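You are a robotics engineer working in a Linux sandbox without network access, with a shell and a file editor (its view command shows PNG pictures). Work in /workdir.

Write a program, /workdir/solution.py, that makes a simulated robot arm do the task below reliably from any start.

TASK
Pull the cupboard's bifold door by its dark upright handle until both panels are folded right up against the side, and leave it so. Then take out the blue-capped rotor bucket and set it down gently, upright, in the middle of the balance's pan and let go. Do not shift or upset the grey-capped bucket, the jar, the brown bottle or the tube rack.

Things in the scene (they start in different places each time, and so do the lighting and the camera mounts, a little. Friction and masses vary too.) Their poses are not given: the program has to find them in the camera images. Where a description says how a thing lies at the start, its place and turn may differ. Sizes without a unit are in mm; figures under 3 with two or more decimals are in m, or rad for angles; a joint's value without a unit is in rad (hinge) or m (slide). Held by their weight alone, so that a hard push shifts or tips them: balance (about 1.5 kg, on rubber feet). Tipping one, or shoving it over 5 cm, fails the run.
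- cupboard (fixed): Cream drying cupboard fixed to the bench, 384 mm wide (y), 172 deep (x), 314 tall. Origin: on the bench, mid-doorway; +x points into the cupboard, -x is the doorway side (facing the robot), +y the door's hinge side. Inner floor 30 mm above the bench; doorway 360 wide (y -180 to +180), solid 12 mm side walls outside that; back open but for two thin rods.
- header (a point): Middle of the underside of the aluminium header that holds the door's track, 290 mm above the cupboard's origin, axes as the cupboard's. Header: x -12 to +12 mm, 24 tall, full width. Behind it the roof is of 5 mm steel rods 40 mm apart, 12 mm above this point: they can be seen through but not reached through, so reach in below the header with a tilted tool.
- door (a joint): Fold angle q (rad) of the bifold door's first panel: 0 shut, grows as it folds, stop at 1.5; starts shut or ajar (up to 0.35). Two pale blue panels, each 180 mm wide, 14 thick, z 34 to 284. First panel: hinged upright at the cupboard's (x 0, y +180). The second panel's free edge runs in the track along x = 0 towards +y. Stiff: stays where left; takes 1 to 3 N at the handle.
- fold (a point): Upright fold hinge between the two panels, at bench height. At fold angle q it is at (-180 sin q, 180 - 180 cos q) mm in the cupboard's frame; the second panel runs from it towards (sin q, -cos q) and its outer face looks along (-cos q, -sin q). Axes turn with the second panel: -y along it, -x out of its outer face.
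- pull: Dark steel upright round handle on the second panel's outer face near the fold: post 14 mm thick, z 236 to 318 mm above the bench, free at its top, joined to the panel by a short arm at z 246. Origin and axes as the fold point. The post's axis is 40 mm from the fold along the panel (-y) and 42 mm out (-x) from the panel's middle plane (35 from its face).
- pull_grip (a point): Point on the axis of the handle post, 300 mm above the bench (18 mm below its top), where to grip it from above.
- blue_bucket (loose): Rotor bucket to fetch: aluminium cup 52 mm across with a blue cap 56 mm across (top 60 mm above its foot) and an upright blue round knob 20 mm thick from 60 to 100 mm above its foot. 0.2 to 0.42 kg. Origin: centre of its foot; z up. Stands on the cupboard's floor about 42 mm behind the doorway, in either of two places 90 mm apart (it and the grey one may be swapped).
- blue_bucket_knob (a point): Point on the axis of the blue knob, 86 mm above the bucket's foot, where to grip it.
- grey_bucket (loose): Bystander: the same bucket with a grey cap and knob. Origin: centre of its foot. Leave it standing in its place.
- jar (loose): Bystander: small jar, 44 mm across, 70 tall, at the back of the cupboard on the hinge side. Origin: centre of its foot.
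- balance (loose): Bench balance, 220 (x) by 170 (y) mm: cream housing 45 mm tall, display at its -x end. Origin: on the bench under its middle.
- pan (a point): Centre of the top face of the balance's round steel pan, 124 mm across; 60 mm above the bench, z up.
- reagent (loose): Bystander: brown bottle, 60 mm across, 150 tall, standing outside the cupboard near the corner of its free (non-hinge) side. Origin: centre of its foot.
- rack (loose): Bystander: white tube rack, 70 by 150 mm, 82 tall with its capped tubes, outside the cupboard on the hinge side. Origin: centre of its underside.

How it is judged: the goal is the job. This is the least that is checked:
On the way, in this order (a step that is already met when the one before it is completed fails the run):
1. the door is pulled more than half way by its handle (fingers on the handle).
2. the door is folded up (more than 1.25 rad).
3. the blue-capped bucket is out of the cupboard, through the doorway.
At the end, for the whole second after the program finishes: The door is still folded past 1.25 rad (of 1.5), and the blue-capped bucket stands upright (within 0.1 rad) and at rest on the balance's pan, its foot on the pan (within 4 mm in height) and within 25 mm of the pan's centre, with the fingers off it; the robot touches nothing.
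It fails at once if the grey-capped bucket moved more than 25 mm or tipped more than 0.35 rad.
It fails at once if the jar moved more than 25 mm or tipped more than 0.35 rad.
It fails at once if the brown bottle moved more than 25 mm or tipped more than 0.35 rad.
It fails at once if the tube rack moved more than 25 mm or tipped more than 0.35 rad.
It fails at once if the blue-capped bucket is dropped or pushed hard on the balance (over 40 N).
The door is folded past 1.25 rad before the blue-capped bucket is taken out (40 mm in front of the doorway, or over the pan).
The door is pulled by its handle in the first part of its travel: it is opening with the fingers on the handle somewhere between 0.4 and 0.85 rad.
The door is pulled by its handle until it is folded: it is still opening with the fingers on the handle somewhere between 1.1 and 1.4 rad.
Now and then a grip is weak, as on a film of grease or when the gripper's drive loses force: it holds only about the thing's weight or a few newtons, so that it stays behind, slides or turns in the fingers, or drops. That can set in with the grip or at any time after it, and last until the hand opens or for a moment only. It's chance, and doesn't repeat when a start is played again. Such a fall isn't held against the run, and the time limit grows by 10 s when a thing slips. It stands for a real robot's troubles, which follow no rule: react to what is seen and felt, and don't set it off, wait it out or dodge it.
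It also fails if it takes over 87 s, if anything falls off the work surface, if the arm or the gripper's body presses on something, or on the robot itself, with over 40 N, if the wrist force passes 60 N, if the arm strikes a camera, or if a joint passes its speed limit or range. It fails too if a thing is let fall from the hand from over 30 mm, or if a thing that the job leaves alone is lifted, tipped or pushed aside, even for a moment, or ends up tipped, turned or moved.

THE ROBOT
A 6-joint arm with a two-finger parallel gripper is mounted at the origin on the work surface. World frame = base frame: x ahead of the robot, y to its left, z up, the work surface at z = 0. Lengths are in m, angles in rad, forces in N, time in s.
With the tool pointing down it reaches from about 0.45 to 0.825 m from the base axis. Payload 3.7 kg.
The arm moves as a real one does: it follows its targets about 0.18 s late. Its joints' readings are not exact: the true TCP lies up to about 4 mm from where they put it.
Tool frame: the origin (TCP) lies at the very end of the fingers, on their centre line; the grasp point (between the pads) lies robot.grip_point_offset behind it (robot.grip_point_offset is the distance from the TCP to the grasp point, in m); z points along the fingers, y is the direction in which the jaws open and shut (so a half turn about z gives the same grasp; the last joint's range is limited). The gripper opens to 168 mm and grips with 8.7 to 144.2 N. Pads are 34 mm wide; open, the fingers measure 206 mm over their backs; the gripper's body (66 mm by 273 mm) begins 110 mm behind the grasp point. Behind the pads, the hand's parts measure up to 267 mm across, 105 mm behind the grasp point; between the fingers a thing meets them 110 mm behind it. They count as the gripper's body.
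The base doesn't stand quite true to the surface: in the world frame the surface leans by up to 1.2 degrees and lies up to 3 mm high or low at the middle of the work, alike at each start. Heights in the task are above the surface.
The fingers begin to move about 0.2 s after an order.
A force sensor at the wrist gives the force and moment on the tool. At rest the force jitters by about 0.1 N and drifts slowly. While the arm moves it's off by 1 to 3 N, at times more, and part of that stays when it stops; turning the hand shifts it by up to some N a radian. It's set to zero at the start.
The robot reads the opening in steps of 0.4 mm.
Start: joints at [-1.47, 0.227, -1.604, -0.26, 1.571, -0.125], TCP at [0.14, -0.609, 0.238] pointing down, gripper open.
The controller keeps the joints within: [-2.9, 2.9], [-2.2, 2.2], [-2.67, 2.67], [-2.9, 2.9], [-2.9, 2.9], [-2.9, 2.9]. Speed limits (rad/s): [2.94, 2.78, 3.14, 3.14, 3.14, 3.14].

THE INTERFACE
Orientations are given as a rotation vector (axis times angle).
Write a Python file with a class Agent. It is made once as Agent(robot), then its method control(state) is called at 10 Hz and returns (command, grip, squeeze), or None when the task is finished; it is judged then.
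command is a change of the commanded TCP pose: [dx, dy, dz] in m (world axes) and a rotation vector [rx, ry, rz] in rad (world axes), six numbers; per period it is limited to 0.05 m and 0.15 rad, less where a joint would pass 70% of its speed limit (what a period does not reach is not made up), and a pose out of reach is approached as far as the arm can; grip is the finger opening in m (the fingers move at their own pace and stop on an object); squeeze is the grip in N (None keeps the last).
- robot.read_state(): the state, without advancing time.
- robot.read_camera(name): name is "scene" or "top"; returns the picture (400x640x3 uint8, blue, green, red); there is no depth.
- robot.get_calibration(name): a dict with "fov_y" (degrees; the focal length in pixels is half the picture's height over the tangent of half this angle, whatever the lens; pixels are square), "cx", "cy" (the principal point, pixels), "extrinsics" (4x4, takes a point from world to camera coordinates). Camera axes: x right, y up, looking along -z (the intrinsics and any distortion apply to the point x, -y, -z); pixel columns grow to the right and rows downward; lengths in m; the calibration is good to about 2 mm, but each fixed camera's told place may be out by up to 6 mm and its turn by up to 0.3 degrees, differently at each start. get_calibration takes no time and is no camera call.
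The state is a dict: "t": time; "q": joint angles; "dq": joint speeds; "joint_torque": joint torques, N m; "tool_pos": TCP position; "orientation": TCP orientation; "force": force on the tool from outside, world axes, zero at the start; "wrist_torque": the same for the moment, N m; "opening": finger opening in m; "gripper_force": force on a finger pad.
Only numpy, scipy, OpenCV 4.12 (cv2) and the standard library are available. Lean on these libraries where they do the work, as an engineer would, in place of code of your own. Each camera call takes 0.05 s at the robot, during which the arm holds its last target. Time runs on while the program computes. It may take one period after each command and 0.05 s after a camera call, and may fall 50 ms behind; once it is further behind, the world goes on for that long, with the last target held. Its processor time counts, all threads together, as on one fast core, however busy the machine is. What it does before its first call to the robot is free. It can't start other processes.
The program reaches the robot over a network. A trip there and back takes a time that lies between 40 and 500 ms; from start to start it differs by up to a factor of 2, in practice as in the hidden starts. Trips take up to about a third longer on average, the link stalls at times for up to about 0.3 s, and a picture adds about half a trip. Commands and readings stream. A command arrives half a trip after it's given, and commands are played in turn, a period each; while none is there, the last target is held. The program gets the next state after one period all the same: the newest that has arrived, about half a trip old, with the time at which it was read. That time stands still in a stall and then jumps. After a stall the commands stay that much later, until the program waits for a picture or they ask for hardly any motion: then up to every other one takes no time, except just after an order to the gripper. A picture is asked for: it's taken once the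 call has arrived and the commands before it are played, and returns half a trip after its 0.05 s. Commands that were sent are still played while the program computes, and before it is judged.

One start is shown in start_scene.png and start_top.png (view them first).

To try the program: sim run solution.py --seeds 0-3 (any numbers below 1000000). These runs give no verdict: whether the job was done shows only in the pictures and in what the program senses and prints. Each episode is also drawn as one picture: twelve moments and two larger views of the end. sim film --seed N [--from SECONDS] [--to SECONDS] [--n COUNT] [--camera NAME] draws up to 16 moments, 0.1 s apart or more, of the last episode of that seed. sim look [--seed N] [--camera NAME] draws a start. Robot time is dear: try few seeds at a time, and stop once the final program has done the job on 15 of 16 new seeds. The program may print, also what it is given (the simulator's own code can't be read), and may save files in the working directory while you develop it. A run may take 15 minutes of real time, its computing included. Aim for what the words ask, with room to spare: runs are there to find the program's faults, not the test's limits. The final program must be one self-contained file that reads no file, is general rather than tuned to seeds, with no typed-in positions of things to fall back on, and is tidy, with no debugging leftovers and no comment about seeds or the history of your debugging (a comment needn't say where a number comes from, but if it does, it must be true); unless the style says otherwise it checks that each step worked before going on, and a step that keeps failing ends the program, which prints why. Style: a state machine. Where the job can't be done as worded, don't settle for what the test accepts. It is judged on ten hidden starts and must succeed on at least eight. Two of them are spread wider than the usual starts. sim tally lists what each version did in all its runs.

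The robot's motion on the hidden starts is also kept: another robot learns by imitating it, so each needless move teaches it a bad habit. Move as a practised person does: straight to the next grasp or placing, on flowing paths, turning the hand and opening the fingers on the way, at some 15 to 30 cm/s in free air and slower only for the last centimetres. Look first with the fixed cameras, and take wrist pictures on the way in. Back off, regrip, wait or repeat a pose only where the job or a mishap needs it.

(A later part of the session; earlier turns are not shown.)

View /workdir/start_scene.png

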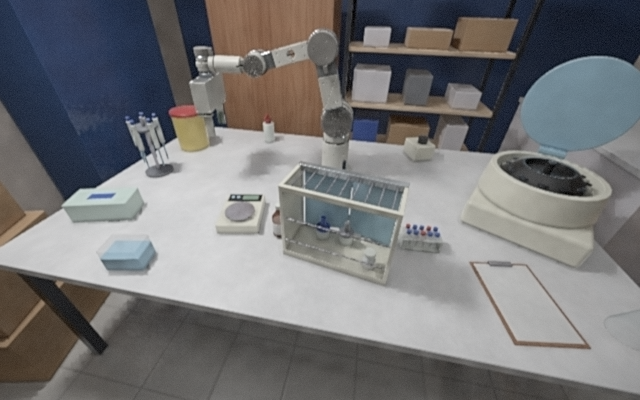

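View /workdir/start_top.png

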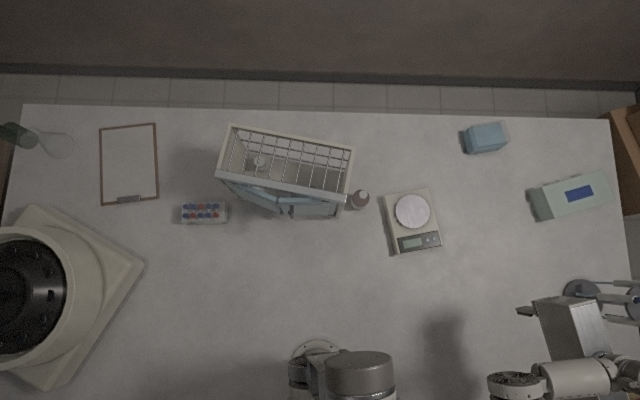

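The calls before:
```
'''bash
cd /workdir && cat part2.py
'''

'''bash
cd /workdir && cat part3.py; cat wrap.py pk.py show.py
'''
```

```text

# ------------------------------------------------------------------------------------ planning

OPEN = 0.046            # finger opening on the way to the post or the knob
KNOB_GRIP = 0.089       # height of the grasp point above the bucket's foot
POST_GRIP = 0.305       # height of the grasp point on the handle post
HOVER = 0.004           # the bucket is lowered by feel from this far above the pan
POSE_SCALE = np.array([1, 1, 1, 0.2, 0.2])      # weighs turns against travel
HAND_BODY = Box.between((-0.033, -0.1365, -0.249), (0.033, 0.1365, -0.105))

# A solid to keep `margin` away from; `ridges` are the points of it that could meet a flat of the hand.
Obstacle = namedtuple("Obstacle", "box margin ridges", defaults=(np.zeros((0, 3)),))


def pillar(place, radius, low, high, margin):
    ridges = line((*place[:2], low), (*place[:2], max(low, high - radius)), 0.01)
    return Obstacle(Box.column(place, radius, low, high), margin, ridges)


def standing_bucket(foot, margin):
    return [Obstacle(Box.column(foot, BUCKET_RADIUS, foot[2], foot[2] + 0.060), margin),
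            pillar(foot, KNOB_THICK / 2, foot[2] + 0.060, foot[2] + 0.105, margin)]


def hand_axes(poses):
    cy, sy, ct, st = (f(poses[..., i]) for i in (3, 4) for f in (np.cos, np.sin))
    return np.stack([np.stack(row, -1) for row in
                     ((ct * cy, sy, st * cy), (ct * sy, -cy, st * sy), (st, 0 * st, -ct))], -2)


class Site:
    """The cupboard's frame and the things in it, as far as they are known."""

    def __init__(self, axes, origin):
        self.axes, self.origin = axes, origin
        self.fold = self.pan = self.balance = self.bottle = self.bucket = None
        self.neighbours = []    # where the grey bucket may stand

    def from_world(self, points):
        return (points - self.origin) @ self.axes

    def bearing(self, place):
        """Heading from the robot's base to a place."""
        ahead = place[:3] - self.from_world(np.zeros(3))
        return np.arctan2(ahead[1], ahead[0])

    def support_height(self, place):
        """Height of whatever a thing at this place would rest on."""
        if in_cupboard(place):
            return FLOOR
        if np.hypot(*(place[:2] - self.pan[:2])) < PAN_RADIUS:
            return PAN_TOP
        return 2 * self.balance.half[2] if self.balance.distance(np.r_[place[:2], 0.02]) < 0 else 0.0

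    def screens(self):
        """The fixed things that can hide the bucket from a camera."""
        return CARCASS + BACK_RODS + door_panels(self.fold) + [Box.column(self.bottle, 0.025, 0, 0.12)]

    def arm(self, poses):
        """Joint angles, the joints' places from shoulder to wrist, and the shoulder-to-wrist span."""
        x, y, z = np.moveaxis(self.axes @ hand_axes(poses), -1, 0)
        wrist = poses[:, :3] @ self.axes.T + self.origin - WRIST_TO_GRASP * z
        out = np.sqrt(np.maximum(wrist[:, 0] ** 2 + wrist[:, 1] ** 2 - SIDE_STEP ** 2, 1e-6))
        base = np.arctan2(wrist[:, 1], wrist[:, 0]) - np.arctan2(SIDE_STEP, out)
        ahead = np.stack([np.cos(base), np.sin(base), 0 * base], -1)
        left = np.stack([-np.sin(base), np.cos(base), 0 * base], -1)

        def pointing(pitch):
            return np.sin(pitch)[:, None] * ahead + np.cos(pitch)[:, None] * UP

        pitch = np.arctan2(-z[:, 2], np.sum(z * ahead, 1))
        link = pointing(pitch)
        out, rise = out - WRIST_LINK * np.sin(pitch), wrist[:, 2] - SHOULDER - WRIST_LINK * np.cos(pitch)
        span = np.hypot(out, rise)
        bend = np.arccos(np.clip((span ** 2 - UPPER_ARM ** 2 - FOREARM ** 2) / (2 * UPPER_ARM * FOREARM), -1, 1))
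        lift = np.arctan2(out, rise) - np.arctan2(FOREARM * np.sin(bend), UPPER_ARM + FOREARM * np.cos(bend))
        angles = np.stack([base, lift, -bend, pitch - lift - bend, np.arccos(-np.sum(z * left, 1)),
                           np.arctan2(-np.sum(y * link, 1), np.sum(x * link, 1))], -1)
        side = SIDE_STEP * left
        shoulder, knuckle = SHOULDER * UP + side, wrist - WRIST_LINK * link
        elbow = shoulder + UPPER_ARM * pointing(lift)
        chain = np.stack([shoulder, elbow, elbow - side, knuckle - side, knuckle, wrist], 1)
        return angles, self.from_world(chain), span

    def arm_boxes(self, pose):
        """Rough boxes round the hand and the links, for what they hide from a camera."""
        axes = hand_axes(pose)
        fingers = Box.between((-0.020, -OPEN / 2 - 0.022, -0.105), (0.020, OPEN / 2 + 0.022, 0.014))
        boxes = [Box(pose[:3] + axes @ part.centre, part.half, axes) for part in (HAND_BODY, fingers)]
        chain = self.arm(pose[None])[1][0]
        for start, end, radius in zip(chain, chain[1:], (0.05, 0.075, 0.05, 0.055, 0.045)):
            length = np.linalg.norm(end - start)
            axes = Rotation.align_vectors([end - start], [UP])[0].as_matrix()
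            boxes.append(Box((start + end) / 2, np.array([radius, radius, length / 2 + radius]), axes))
        return boxes

    def sight_room(self, poses, spot, eye):
        """How far the hand and the arm stay from the line of sight between `eye` and `spot`."""
        direction = (eye - spot) / np.linalg.norm(eye - spot)
        ray = line(spot, spot + 0.6 * direction, 0.02)
        chain = self.arm(poses)[1]
        links = np.linspace(chain[:, :-1], chain[:, 1:], 6, axis=1) - spot
        return np.minimum(HAND_BODY.distance((ray - poses[:, None, :3]) @ hand_axes(poses)).min(1),
                          np.linalg.norm(np.cross(links, direction), axis=-1).min((1, 2)) - 0.055)

    def obstacles(self, bucket=None):
        panels = door_panels(self.fold)
        corner = panels[1].centre + panels[1].axes @ (panels[1].half * [-1, 1, 1])
        found = [
            Obstacle(Box.between((-2, -2, -1), (2, 2, 0)), 0.025),
            Obstacle(PLINTH, 0.014),
            Obstacle(Box.between((FRONT, -OUTER, HEADER_LOW), (BACK, OUTER, HEADER_TOP)), 0.022, np.vstack(
                [line((x, -OUTER, z), (x, OUTER, z), step) for x, z, step in
                 ((FRONT, HEADER_LOW, 0.01), (FRONT, HEADER_TOP, 0.01), (0.05, HEADER_TOP, 0.04))])),
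            Obstacle(WALLS[0], 0.022, line((FRONT, -INNER, 0.1), (FRONT, -INNER, RIM), 0.01)),
            Obstacle(WALLS[1], 0.022),
            Obstacle(panels[0], 0.022),
            Obstacle(panels[1], 0.022, np.vstack([line(corner, corner - panels[1].axes[:, 1] * PANEL, 0.01),
                                                  line(corner, corner - 0.18 * UP, 0.01)])),
            pillar(handle_place(self.fold), POST_THICK / 2, 0.236, 0.324, 0.022),
            pillar(self.bottle, 0.030, 0, 0.160, 0.030),
            Obstacle(self.balance, 0.028),
            Obstacle(Box.column(self.pan, PAN_RADIUS, 0, PAN_TOP), 0.024),
            Obstacle(Box.column(self.from_world(np.zeros(3)), 0.065, 0, 0.25), 0.020)]
        for foot in self.neighbours:
            found += standing_bucket(foot, 0.025)
        if bucket is not None and bucket.upright:
            found += standing_bucket(bucket.foot, 0.015)
        elif bucket is not None:
            axes = turn_z(np.arctan2(bucket.axis[1], bucket.axis[0]))
            found += [Obstacle(Box(bucket.foot + middle * bucket.axis, np.array([half, radius, radius]), axes), 0.015)
                      for middle, half, radius in ((0.03, 0.03, BUCKET_RADIUS), (0.08, 0.02, KNOB_THICK / 2))]
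        return found


class Planner:
    """Finds smooth hand paths that keep clear of the obstacles and within the arm's reach.

    The slow methods are generators, so that they can be run a little at a time while the arm moves.
    """
    ARM_MARGINS = [0.005, 0.030, 0.011, 0.020, 0.020, 0.015]
    KNOTS = np.r_[0, 0, 0, np.linspace(0, 1, 14), 1, 1, 1]
    SAMPLES = 40

    def __init__(self, site, opening, bucket=None, load=np.zeros((0, 3))):
        """`bucket` is the bucket where it is in the way; `load` is its hull in the hand's frame."""
        self.site, self.obstacles = site, site.obstacles(bucket)
        self.finger = Box.between((-0.017, opening / 2, -0.105), (0.017, opening / 2 + 0.019, 0.0115))
        tip = self.finger.corners()[1::2]
        self.hand_points = np.vstack([[(0, 0, -z) for z in (0.27, 0.31, 0.35)], HAND_BODY.corners(),
                                      tip, tip * [1, -1, 1], load])
        self.radii = np.r_[0.055, [0.042] * 7, np.zeros(len(self.hand_points) - 3)]
        self.margins = np.r_[[obstacle.margin for obstacle in self.obstacles], self.ARM_MARGINS]
        self.urgency = 0.022 / np.minimum(self.margins, 0.022)

    def gaps(self, poses):
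        """For each obstacle and then each of the arm's own limits, the distances that each pose leaves."""
        axes, places = hand_axes(poses), poses[:, None, :3]
        angles, chain, span = self.site.arm(poses)
        points = np.concatenate([chain[:, 3:4], np.linspace(chain[:, 4], chain[:, 5], 4, False, axis=1),
                                 places + self.hand_points @ axes.transpose(0, 2, 1)], 1)
        room = []
        for box, _, ridges in self.obstacles:
            gap = box.distance(points) - self.radii
            if len(ridges):
                local = (ridges - places) @ axes
                local[..., 1] = np.abs(local[..., 1])
                gap = np.hstack([gap, np.minimum(HAND_BODY.distance(local), self.finger.distance(local)) - box.radius])
            room.append(gap)
        forearm = (np.linspace(chain[:, 2], chain[:, 3], 7, axis=1) - places) @ axes
        # Folded tightly, the wrist housing meets the arm: at joint 4 = -2.80 with joint 3 = -2.45.
        wrist_fold = angles[:, 3] + 2.80 + 0.3 * np.minimum(angles[:, 2] + 2.45, 0)
        limits = [span - 0.1545, UPPER_ARM + FOREARM - span, 0.22 * wrist_fold,
                  0.2 * (1.2 - np.abs(angles[:, 4] - np.pi / 2)), 0.2 * (2.7 - np.abs(angles[:, 5]))]
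        return room + [limit[:, None] for limit in limits] + [HAND_BODY.distance(forearm) - 0.045]

    def clearances(self, poses):
        return np.stack([gap.min(1) for gap in self.gaps(poses)], 1)

    def crowding(self, poses):
        return np.sum(np.maximum(1 - self.clearances(poses) / self.margins, 0) ** 3, 1)

    def route(self, start, goal, tilt):
        """A rough way between two poses: by the doorway's middle, round the bottle, or else from above."""
        def gate(pose):
            if pose[0] > -0.04 and abs(pose[1]) < INNER and pose[2] < 0.2:
                return np.array([-0.07, (pose[1] - 0.03) / 2, pose[2] + 0.03, pose[3] / 2, tilt])
            return pose + [0, 0, 0.05, 0, 0]

        leave, enter = gate(start), gate(goal)
        middle, bottle = (leave + enter) / 2, self.site.bottle
        if (leave[1] - bottle[1]) * (enter[1] - bottle[1]) < 0:
            middle[:2] = min(bottle[0] - 0.09, middle[0], -0.08), bottle[1]
            middle[4] = np.clip(middle[4], -tilt, tilt)
        elif max(leave[1], enter[1]) > 0.05 and min(leave[2], enter[2]) < 0.25 < max(leave[2], enter[2]):
            middle[:3] = -0.13, -0.03, max(leave[2], enter[2]) - 0.04
        return np.array([start, leave, middle, enter, goal])

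    def path(self, start, goal, rise=False, descend=False, level=None):
        """A smooth path that, if asked, leaves straight up and arrives straight down.

        A `level` is the tilt at which a load is upright: the path then stays low and near that tilt,
        and may end on any heading.
        """
        best = -np.inf, None
        for tilt in (0.15, 0.4, 0.0):
            attempt = yield from self.relax(self.route(start, goal, tilt), rise, descend, level)
            best = max(best, attempt, key=lambda entry: entry[0])
            if best[0] > 0.5:
                break
        if best[0] < -0.1:
            raise Failure("the arm has no clear way to where it must go")
        return best[1]

    def relax(self, corners, rise, descend, level):
        """Smooth a route into a spline; returns the least share of its margins that it keeps, and the path."""
        run = np.r_[0, np.cumsum(np.linalg.norm(np.diff(corners, axis=0) * POSE_SCALE, axis=1) + 1e-6)]

        def distance_at(share):
            return run[-1] * (share - 0.09 * np.sin(2 * np.pi * share))

        def basis(count):
            return BSpline.design_matrix(np.linspace(0, 1, count), self.KNOTS, 3).toarray()

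        stations = distance_at(np.convolve(self.KNOTS[1:-1], np.ones(3) / 3, "valid"))
        guess = np.column_stack([np.interp(stations, run, column) for column in corners.T])
        free = np.ones(guess.shape, bool)
        free[[0, -1]] = False
        for wanted, end, beside in ((rise, 0, [1]), (descend, -1, [-2, -3])):
            if wanted:
                guess[beside] = guess[end] + np.outer(np.abs(stations[beside] - stations[end]), [0, 0, 1, 0, 0])
                free[beside] = False
        free[-3:, 3] |= level is not None

        # Next to its ends a path can be no roomier than they are.
        along = distance_at(np.linspace(0, 1, self.SAMPLES))
        first, last = self.clearances(guess[[0, -1]])
        margins = np.minimum(self.margins, np.minimum(first + along[:, None] / 4, last + along[::-1, None] / 4))
        if level is not None:
            margins[:, len(self.obstacles):] = self.ARM_MARGINS

        spline, steps = basis(self.SAMPLES), np.diff(along)[:, None]
        slope = np.diff(spline, axis=0) / steps
        bend = np.diff(slope, axis=0) / np.sqrt(steps[1:])
        smooth = np.kron(np.linalg.qr(np.vstack([slope * np.sqrt(steps), 0.07 * bend]), "r"), np.diag(POSE_SCALE))

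        def filled(x):
            points = guess.copy()
            points[free] = x
            return points

        def strain(poses):
            wanted = np.tile(margins, (len(poses) // self.SAMPLES, 1))
            short = self.urgency * np.transpose([np.linalg.norm(np.maximum(margin[:, None] - gap, 0), 4, axis=1)
                                                 for margin, gap in zip(wanted.T, self.gaps(poses))])
            terms = [45 * short ** 2 / (short + 0.004)]
            if level is not None:
                terms += [0.25 * (poses[:, 4] - level), 2 * np.maximum(poses[:, 2] - 0.15, 0)]
            return np.column_stack(terms)

        def residuals(x):
            return np.r_[smooth @ filled(x).ravel(), strain(spline @ filled(x)).ravel()]

        def jacobian(x):
            nudges = np.vstack([np.zeros(5), 2e-4 / POSE_SCALE * np.eye(5)])
            values = strain((spline @ filled(x) + nudges[:, None]).reshape(-1, 5)).reshape(6, self.SAMPLES, -1)
            rates = np.einsum("dsk,sc->skcd", values[1:] - values[0], spline) * POSE_SCALE / 2e-4
            return np.vstack([smooth, rates.reshape(-1, guess.size)])[:, free.ravel()]

        x, costs = guess[free], [np.inf, np.inf]
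        while len(costs) < 20 and not costs[-1] > 0.98 * costs[-2]:
            fit = least_squares(lambda step: residuals(x + step), np.zeros(len(x)), lambda step: jacobian(x + step),
                                x_scale=(0.04 / POSE_SCALE * free)[free], max_nfev=5)
            x = x + fit.x
            costs.append(fit.cost)
            yield
        return 1 - np.max((margins - self.clearances(spline @ filled(x))) / self.margins), basis(150) @ filled(x)


def choose_grasp(site):
    """The roomiest grasp of the knob, and the hand's tilt at which the bucket then stands upright."""
    bucket, planner = site.bucket, Planner(site, OPEN)
    knob = bucket.foot + KNOB_GRIP * bucket.axis
    ahead = site.bearing(knob)
    if bucket.upright:
        turns = np.mgrid[-1.3:1.31:0.1, 0:1.05:0.08].reshape(2, -1).T + [ahead, 0]
    else:
        # The hand comes in over the knob's end, and a quarter turn about the jaws stands the bucket up.
        along = np.arctan2(bucket.axis[1], bucket.axis[0]) - ahead
        turns = np.array([(ahead + wrap(along + half_turn), sign * tilt)
                          for half_turn, sign in ((0, -1), (np.pi, 1)) for tilt in np.arange(0.35, 1.0, 0.05)])

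    def level(tilt):
        return tilt if bucket.upright else tilt - np.sign(tilt) * np.pi / 2

    def cost(turns):
        poses = np.column_stack([np.tile(knob, (len(turns), 1)), turns])
        return planner.crowding(poses) + 0.02 * level(turns[:, 1]) ** 2 + 0.002 * (turns[:, 0] - ahead) ** 2

    best = turns[cost(turns).argmin()]
    yield
    if bucket.upright:
        best = polish(lambda turn: -cost(turn[None])[0], best, [0.04, 0.04])[1]
        yield
    grasp = np.r_[knob, best]
    if planner.clearances(grasp[None]).min() < 0.002:
        raise Failure("there is no room for the hand at the bucket's knob")
    return grasp, level(best[1])


def plan_withdrawal(site, start, spot, eyes, room, bucket=None):
    """A short way up and off that leaves `room` round the view of `spot` from one of the eyes."""
    planner = Planner(site, OPEN, bucket)
    moves = np.mgrid[-0.24:0.25:0.04, -0.32:0.33:0.04, 0.07:0.26:0.06, 0:1, -1:0:0.35].reshape(5, -1).T
    moves[:, 4] *= start[4]
    poses = start + moves[np.argsort(np.linalg.norm(moves * POSE_SCALE, axis=1))]
    for batch in np.array_split(poses, 10):
        good = np.max([site.sight_room(batch, spot, eye) for eye in eyes], 0) > room
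        good &= planner.crowding(batch) == 0
        yield
        if good.any():
            return (yield from planner.path(start, batch[good.argmax()], rise=not in_cupboard(start)))
    raise Failure("the arm cannot get out of the cameras' way")


def plan_fetch(site, start, rise, cameras):
    """Paths from `start` to the bucket's knob, from there to just above the pan, and away again."""
    grasp, level = yield from choose_grasp(site)
    reach = yield from Planner(site, OPEN, site.bucket).path(start, grasp, rise=rise)

    planner = Planner(site, KNOB_THICK, load=(site.bucket.hull() - grasp[:3]) @ hand_axes(grasp))
    ends = np.array([(*site.pan + (KNOB_GRIP + HOVER) * UP, site.bearing(site.pan) + turn, level)
                     for turn in np.arange(-2.6, 2.61, 0.1)])
    end = ends[np.argmin(planner.crowding(ends) + 0.02 * (ends[:, 3] - grasp[3]) ** 2)]
    carry = yield from planner.path(grasp, end, rise=True, descend=True, level=level)

    placed = Bucket(site.pan, UP)
    eyes = [camera.eye for camera in cameras if camera.sees(placed.hull(), CARCASS).all()]
    leave = yield from plan_withdrawal(site, carry[-1] - [0, 0, HOVER, 0, 0], site.pan + 0.06 * UP, eyes, 0.025, placed)
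    return reach, carry, leave


def timed(site, path, speed, arrival=0.3):
    """The path's pose at each control period, easing in and out and slowing for bends and joints."""
    steps = np.diff(path, axis=0) * POSE_SCALE
    lengths = np.linalg.norm(steps, axis=1) + 1e-9
    joint_time = (np.abs(np.diff(site.arm(path)[0], axis=0)) / (0.5 * JOINT_SPEEDS)).max(1)
    limit = np.minimum(speed, lengths / (joint_time + 1e-9))
    curvature = np.linalg.norm(np.diff(steps / lengths[:, None], axis=0), axis=1) / lengths[1:]
    limit = np.r_[0, np.minimum(np.minimum(limit[1:], limit[:-1]), np.sqrt(0.6 / (curvature + 1e-9))), 0]
    for i in range(1, len(path)):
        limit[i] = min(limit[i], np.sqrt(limit[i - 1] ** 2 + 2 * 0.55 * lengths[i - 1]))
    for i in range(len(path) - 2, -1, -1):
        limit[i] = min(limit[i], np.sqrt(limit[i + 1] ** 2 + 2 * arrival * lengths[i]))
    times = np.r_[0, np.cumsum(2 * lengths / (limit[1:] + limit[:-1]))]
    ticks = np.linspace(0, times[-1], int(times[-1] / PERIOD) + 2)[1:]
    return np.column_stack([np.interp(ticks, times, column) for column in path.T])
```

```text

# ------------------------------------------------------------------------------- state machine

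class Job:
    """A planning generator that can be advanced a slice at a time."""

    def __init__(self, steps):
        self.steps, self.done, self.value, self.error = steps, False, None, None

    def advance(self):
        try:
            if not self.done:
                next(self.steps)
        except StopIteration as stop:
            self.done, self.value = True, stop.value
        except Failure as error:
            self.done, self.error = True, error

    def result(self):
        while not self.done:
            self.advance()
        if self.error:
            raise self.error
        return self.value


class Agent:
    """Each state is a generator that yields one command per period and returns the next state.

    survey > reach_handle > pull_door > reach_knob > carry > set_down > inspect; a missed or lost
    grip leads to relocate_door or relocate_bucket, and from there back to the reach.
    """
    HANDLE_SQUEEZE, CARRY_SQUEEZE, PLACE_SQUEEZE = 14, 50, 12
    BUMP_FORCE = 18
    MAX_TRIES = 4

    def __init__(self, robot):
        self.robot = robot
        self.sensed = robot.read_state()
        self.place = np.array(self.sensed["tool_pos"])              # the commanded TCP, in the world
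        self.turn = Rotation.from_rotvec(self.sensed["orientation"])
        self.opening, self.squeeze = OPEN, self.HANDLE_SQUEEZE
        self.site = self.cameras = self.pose = self.fetch = None
        self.lowering = self.last_held = None
        self.lifts = deque(maxlen=12)                               # the latest upward forces
        self.tries = Counter()
        self.machine = self.run()

    def control(self, state):
        if state["t"] > self.sensed["t"]:
            self.lifts.append(state["force"][2])
        self.sensed = state
        return next(self.machine, None)

    def run(self):
        state = self.survey
        try:
            while state is not None:
                print(f"{self.sensed['t']:5.1f} s  {state.__name__}")
                self.count(state.__name__)
                state = yield from state()
        except Failure as reason:
            print(f"Giving up: {reason}.")

    def count(self, step):
        self.tries[step] += 1
        if self.tries[step] > self.MAX_TRIES:
            raise Failure(f"{step} has come up {self.MAX_TRIES} times without the job getting done")

    # Sensing

    def measured_pose(self):
        axes = Rotation.from_rotvec(self.sensed["orientation"]).as_matrix()
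        place = self.site.from_world(self.sensed["tool_pos"] - self.robot.grip_point_offset * axes[:, 2])
        axes = self.site.axes.T @ axes
        return np.r_[place, np.arctan2(axes[0, 1], -axes[1, 1]), np.arctan2(axes[2, 0], -axes[2, 2])]

    def force(self):
        return self.sensed["force"] @ self.site.axes

    def holds(self, thickness):
        return thickness - 0.005 < self.sensed["opening"] < thickness + 0.008

    def look(self):
        return [View(camera, self.robot.read_camera(name)) for camera, name in zip(self.cameras, CAMERAS)]

    def look_for_bucket(self, views, near, reach, least_score):
        screens = self.site.screens() + self.site.arm_boxes(self.pose)
        return find_bucket(views, screens, self.site.support_height, near, reach, least_score, may_lie=True)

    # Moving

    def tick(self, pose=None):
        """Command one period, and plan ahead in what is left of it."""
        if pose is not None:
            self.pose = np.array(pose)
        axes = self.site.axes @ hand_axes(self.pose)
        place = self.site.axes @ self.pose[:3] + self.site.origin + self.robot.grip_point_offset * axes[:, 2]
        turn = Rotation.from_matrix(axes)
        command = np.r_[place - self.place, (turn * self.turn.inv()).as_rotvec()]
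        self.place, self.turn = place, turn
        yield command, self.opening, self.squeeze
        if self.fetch is not None:
            self.fetch.advance()

    def wait(self, periods, until=lambda: False):
        for _ in range(periods):
            if until():
                return True
            yield from self.tick()
        return until()

    def schedule(self, path, speed, arrival=0.3):
        """Poses, period by period, along a path whose start is first drawn to where the hand is."""
        fade = np.clip(1 - np.linspace(0, 3, len(path)), 0, 1) ** 2
        return timed(self.site, path + np.outer(fade, self.pose - path[0]), speed, arrival)

    def follow(self, poses, holding=None):
        """Play the poses; stop and return False if the thing of thickness `holding` is lost.

        On a bump the hand backs off, shifts the scene a little the way it was pushed, and goes on.
        """
        for index, pose in enumerate(poses):
            if holding and not self.holds(holding):
                yield from self.tick((self.pose + pose) / 2)
                return False
            if index > 6 and np.linalg.norm(self.force()) > self.BUMP_FORCE:
                print(f"Bumped into something ({np.round(self.force())} N).")
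                self.count("a bump")
                self.site.origin = self.site.origin + 0.004 * self.sensed["force"] / np.linalg.norm(self.force())
                resume = max(index - 9, 0)
                for earlier in poses[resume:index - 1][::-1]:
                    yield from self.tick(earlier)
                return (yield from self.follow(poses[resume:], holding))
            self.last_held = self.measured_pose() if holding else self.last_held
            yield from self.tick(pose)
        return True

    def reach_and_grip(self, path, speed, thickness, squeeze):
        """Go along the path and close on its end; True if something of that thickness is firmly held."""
        poses = self.schedule(path, speed)
        self.opening = OPEN
        yield from self.follow(poses[:-2])
        self.opening, self.squeeze = 0.0, squeeze
        yield from self.follow(poses[-2:])
        for _ in range(2):
            if (yield from self.wait(14, lambda: self.sensed["opening"] < 0.004 or (
                    self.holds(thickness) and self.sensed["gripper_force"] > 0.7 * squeeze))):
                return self.holds(thickness)
            print("The grip is not firm; closing again.")
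            yield from self.let_go(6)
            self.opening = 0.0
        return False

    def let_go(self, periods=2):
        self.opening = OPEN
        yield from self.wait(periods)

    def settle(self):
        """Wait for the arm to arrive; if it stops short, take that as its target."""
        if not (yield from self.wait(12, lambda: np.linalg.norm(self.sensed["tool_pos"] - self.place) < 0.004)):
            self.place = np.array(self.sensed["tool_pos"])
            self.turn = Rotation.from_rotvec(self.sensed["orientation"])
            self.pose = self.measured_pose()

    # States

    def survey(self):
        """Find everything with the fixed cameras."""
        images = [self.robot.read_camera(name) for name in CAMERAS]
        found = find_cupboard([View(Camera.from_calibration(self.robot.get_calibration(name), len(image)), image)
                               for name, image in zip(CAMERAS, images)])
        missing = self.survey_things(images, *found) if found else "cupboard"
        if missing:
            print(f"Cannot make out the {missing}.")
            yield np.zeros(6), self.opening, self.squeeze
            return self.survey
        self.pose = self.measured_pose()
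        return self.reach_handle

    def survey_things(self, images, axes, origin, cameras):
        """Fill in the site; returns the name of a thing that was not found, if any."""
        self.site, self.cameras = Site(axes, origin), cameras
        site, views = self.site, list(map(View, cameras, images))
        site.fold, balance = find_fold(views), find_balance(views[0])
        if site.fold is None or balance is None:
            return "balance" if balance is None else "door"
        site.pan, site.balance = balance[0], balance_housing(*balance)
        site.bottle = find_bottle(views[0], site.balance)
        if site.bottle is None:
            return "bottle"
        bucket = find_bucket(views, site.screens(), lambda _: FLOOR, np.array([BUCKET_DEPTH, 0]), INNER,
                             least_score=1.5, may_lie=False)
        if bucket is None:
            return "blue bucket"
        # The cameras judge its depth in the cupboard no better than the description does.
        site.bucket = Bucket(np.r_[(bucket.foot[0] + BUCKET_DEPTH) / 2, bucket.foot[1:]], UP)
        beside = [site.bucket.foot + [0, side * BUCKET_SPACING, 0] for side in (-1, 1)]
        site.neighbours = [foot for foot in beside if abs(foot[1]) < INNER - BUCKET_RADIUS]
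        return None

    def reach_handle(self):
        """Come down on the handle's post with the jaws along the doorway, and grip it."""
        site = self.site
        goal = np.r_[handle_place(site.fold)[:2], POST_GRIP, 0, 0]
        goal[0] = min(goal[0], FRONT - 0.033)       # keeps the pads off the header when the door is shut
        path = Job(Planner(site, OPEN).path(self.pose, goal, descend=True)).result()
        if not (yield from self.reach_and_grip(path, 0.29, POST_THICK, self.HANDLE_SQUEEZE)):
            return self.relocate_door
        # The jaws draw the hand onto the post, which shows by how much the cameras are out sideways.
        site.origin = site.origin + site.axes[:, 1] * np.clip(self.measured_pose()[1] - goal[1], -0.01, 0.01)
        return self.pull_door

    def pull_door(self):
        """Take the handle along its arc to the door's stop, yielding to any force across the arc."""
        site, start = self.site, self.site.fold
        arc = handle_place(np.linspace(start, DOOR_STOP, 80))
        arc = self.pose + np.pad(arc - arc[0], ((0, 0), (0, 2)))
        site.fold = DOOR_STOP
        self.fetch = Job(plan_fetch(site, arc[-1], True, self.cameras))
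        poses = timed(site, arc, 0.16)
        give = np.zeros(5)
        for pose, step in zip(poses, np.diff(poses, axis=0, prepend=arc[:1])):
            if not self.holds(POST_THICK):
                break
            across = np.cross(UP, step[:3]) / (np.linalg.norm(step) + 1e-9)
            push = self.force() @ across
            give[:3] += 4e-5 * (push - np.clip(push, -5, 5)) * across
            yield from self.tick(pose + give)
        else:
            arrived = yield from self.wait(12, lambda: self.measured_pose()[1] > arc[-1, 1] - 0.004)
            if arrived and self.holds(POST_THICK):
                yield from self.let_go()
                return self.reach_knob
        site.fold, self.fetch = start, None
        return self.relocate_door

    def relocate_door(self):
        """The handle was missed or has slipped: lift off it and see where the door stands."""
        print("The handle is not in the fingers.")
        self.opening = OPEN
        above = np.r_[self.pose[:2], POST_GRIP + 0.05, 0, 0]
        yield from self.follow(self.schedule(np.linspace(self.pose, above, 30), 0.2))
        yield from self.settle()
        fold = find_fold(self.look(), self.site.arm_boxes(self.pose), low=max(self.site.fold - 0.1, 0))
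        if fold is None:
            return self.relocate_door
        self.site.fold = fold
        return self.reach_handle

    def reach_knob(self):
        """Reach for the bucket's knob and grip it."""
        reach = self.fetch.result()[0]
        self.last_held = reach[-1]
        if (yield from self.reach_and_grip(reach, 0.27, KNOB_THICK, self.CARRY_SQUEEZE)):
            return self.carry
        return self.relocate_bucket

    def carry(self):
        """Take the bucket out and round the bottle, until it is coming down over the pan."""
        poses = self.schedule(self.fetch.result()[1], 0.24, arrival=0.13)
        away = np.linalg.norm((poses - poses[-1]) * POSE_SCALE, axis=1) > 0.035
        split = len(poses) - away[::-1].argmax() if away.any() else len(poses) // 2
        self.lowering = poses[split:]
        if (yield from self.follow(poses[:split], holding=KNOB_THICK)):
            return self.set_down
        return self.relocate_bucket

    def set_down(self):
        """Lower the bucket until the pan takes its weight, and let go."""
        self.squeeze = self.PLACE_SQUEEZE       # light enough that the knob slides before the pan is pressed hard
        hanging = np.median(self.lifts)
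        creep = self.lowering[-1] - np.outer(np.arange(1, 60) * 0.0004, [0, 0, 1, 0, 0])
        for pose in np.vstack([self.lowering, creep]):
            self.last_held = self.measured_pose()
            if not self.holds(KNOB_THICK):
                return self.relocate_bucket
            if self.lifts[-1] > hanging + 3:
                self.pose[2] = max(self.pose[2], self.last_held[2] - 0.003)
                if (yield from self.wait(3, lambda: min(self.lifts[-1], self.lifts[-2]) > hanging + 3.5)):
                    self.pose[2] = max(self.pose[2], self.last_held[2] - 0.002)
                    yield from self.let_go()
                    return self.inspect
            yield from self.tick(pose)
        raise Failure("the bucket does not meet the pan")

    def inspect(self):
        """Draw the hand away and see that the bucket stands in the middle of the pan."""
        site = self.site
        yield from self.follow(self.schedule(self.fetch.result()[2], 0.2))
        yield from self.settle()
        views = self.look()
        bucket = self.look_for_bucket(views, site.pan, 0.12, least_score=1.5)
        if bucket is None or not self.is_placed(bucket):
            return self.relocate_bucket
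        return self.finish(views, bucket)

    def relocate_bucket(self):
        """The bucket is not where it should be: find it at rest, and plan to fetch it from there."""
        print("The bucket is neither in the fingers nor on the pan.")
        site, spot = self.site, np.r_[self.last_held[:2], 0.06]
        self.opening, self.fetch = OPEN, None
        yield from self.settle()
        bucket = None
        if site.bucket.upright and np.linalg.norm((spot - site.bucket.foot)[:2]) < 0.08:
            bucket = self.look_for_bucket(self.look(), spot, 0.12, least_score=3)
        if bucket is not None and bucket.upright and np.linalg.norm(bucket.foot - site.bucket.foot) < 0.012:
            bucket = Bucket((bucket.foot + site.bucket.foot) / 2, UP)
        else:
            path = Job(plan_withdrawal(site, self.pose, spot, [self.cameras[0].eye], 0.08)).result()
            yield from self.follow(self.schedule(path, 0.27))
            yield from self.settle()
            views, bucket = yield from self.watch_bucket(spot)
            if self.is_placed(bucket):
                return self.finish(views, bucket)
        print(f"It {'stands' if bucket.upright else 'lies'} at {np.round(bucket.foot, 3)} in the cupboard's frame.")
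        site.bucket = bucket
        self.fetch = Job(plan_fetch(site, self.pose, False, self.cameras))
        return self.reach_knob

    def watch_bucket(self, spot):
        """Look until the bucket is seen standing, or lying still."""
        before = None
        for _ in range(10):
            views = self.look()
            bucket = self.look_for_bucket(views, spot, 0.3, least_score=5)
            if bucket is not None and (bucket.upright or (
                    before is not None and np.linalg.norm(bucket.hull().mean(0) - before.hull().mean(0)) < 0.004)):
                return views, bucket
            before = bucket
            yield from self.wait(2)
        raise Failure("the bucket cannot be seen at rest anywhere near where it was lost")

    def is_placed(self, bucket):
        return bucket.upright and np.linalg.norm(bucket.foot - self.site.pan) < 0.017

    def finish(self, views, bucket):
        fold = find_fold(views, self.site.arm_boxes(self.pose))
        if fold is None or fold < 1.35:
            raise Failure("the bucket is on the pan, but the door is not seen to be folded")
        print(f"Done: the door is at {fold:.2f} rad and the bucket "
              f"{1000 * np.linalg.norm(bucket.foot - self.site.pan):.0f} mm from the middle of the pan.")

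import pickle as _pk, time as _tm, os as _os
_Base = Agent
class _Rb:
    def __init__(s, r, pics): s.r=r; s.pics=pics; s.grip_point_offset=r.grip_point_offset; s.t=0
    def read_state(s): return s.r.read_state()
    def get_calibration(s,n): return s.r.get_calibration(n)
    def read_camera(s,n):
        im=s.r.read_camera(n); s.pics.append((s.t,n,im,s.r.get_calibration(n))); return im
class Agent(_Base):
    def __init__(s, robot):
        s._pics=[]; s._log=[]; super().__init__(_Rb(robot,s._pics))
        s._name='logs/%d.pkl'%(int(abs(robot.get_calibration('top')['extrinsics'][0][3])*1e7)%100000); print(s._name); s._dump=False
    def control(s, st):
        s.robot.t=st['t']; t=_tm.process_time()
        try: out=super().control(st)
        except Exception: s._save(); raise
        if s.site is not None and s.pose is not None:
            s._log.append(dict(st,cpu=_tm.process_time()-t,pose=s.pose.copy(),meas=s.measured_pose(),F=s.force(),grip=s.opening,sq=s.squeeze,origin=s.site.origin.copy(),axes=s.site.axes))
        if out is None or np.linalg.norm(st['force'])>25: s._save()
        return out
    def _save(s): _pk.dump((s._log,s._pics),open(s._name,'wb'))
import pickle,sys,re,numpy as np
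txt=open(sys.argv[1]).read()
for blk in re.split(r'(?m)^(?=seed \d+: )',txt)[1:]:
    L=[l.strip() for l in blk.split('\n') if l.strip() and 'drawn' not in l and not l.endswith(' run')]
    print(L[0],re.search(r'\{.*\}',L[1]).group(0)); print('   ',' | '.join(re.sub(r' s  ',' ',l) for l in L[3:]))
    m=re.search(r'logs/\d+.pkl',blk)
    if not m: continue
    try: log,pics=pickle.load(open(m.group(0),'rb'))
    except Exception: continue
    F=np.array([np.linalg.norm(l['F']) for l in log]); t=[l['t'] for l in log]
    g=[l for l in log if l['gripper_force']>40 and l['sq']==50]; c=[l for l in log if l['sq']==12 and l['F'][2]>4 and l['gripper_force']>5]
    weak=[(round(l['t'],1),round(l['gripper_force'],1)) for l in log if l['grip']==0 and .012<l['opening']<.0205 and l['gripper_force']<9]
    print('    shift %.1f'%((log[-1]['origin']-log[0]['origin'])@log[0]['axes']*1e3)[1],'contact dz %.1f'%((c[-1]['meas'][2]-g[0]['meas'][2]-.03)*1e3) if g and c else '',[(round(t[i],1),log[i]['F'].round().astype(int).tolist()) for i in range(1,len(F)-1) if F[i]>13 and F[i]==F[max(0,i-8):i+9].max()],'cpu',[(round(l['t'],1),round(l['cpu'],2)) for l in log if l['cpu']>.15],'weak',weak[:6])
import pickle,sys,numpy as np
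from scipy.spatial.transform import Rotation as R
log,pics=pickle.load(open('logs/%s.pkl'%sys.argv[1],'rb')); a,b=float(sys.argv[2]),float(sys.argv[3]); step=int(sys.argv[4]) if len(sys.argv)>4 else 1
for l in log[::step]:
    if a<=l['t']<=b:
        M=R.from_rotvec(l['orientation']).inv().apply(l['wrist_torque']); sh=(l['origin']-log[0]['origin'])@l['axes']*1000
        print('%5.2f cmd %6.1f %6.1f %5.1f %4.0f %3.0f | meas %6.1f %6.1f %5.1f %4.0f %3.0f | F %5.1f %5.1f %5.1f | M %5.2f %5.2f %5.2f | g %2.0f/%2.0f op %4.1f gf %4.1f | sh %4.1f %4.1f cpu %.2f'%(l['t'],*(l['pose']*[1e3,1e3,1e3,57.3,57.3]),*(l['meas']*[1e3,1e3,1e3,57.3,57.3]),*l['F'],*M,l['grip']*1e3,l['sq'],l['opening']*1e3,l['gripper_force'],*sh[:2],l['cpu']))
```

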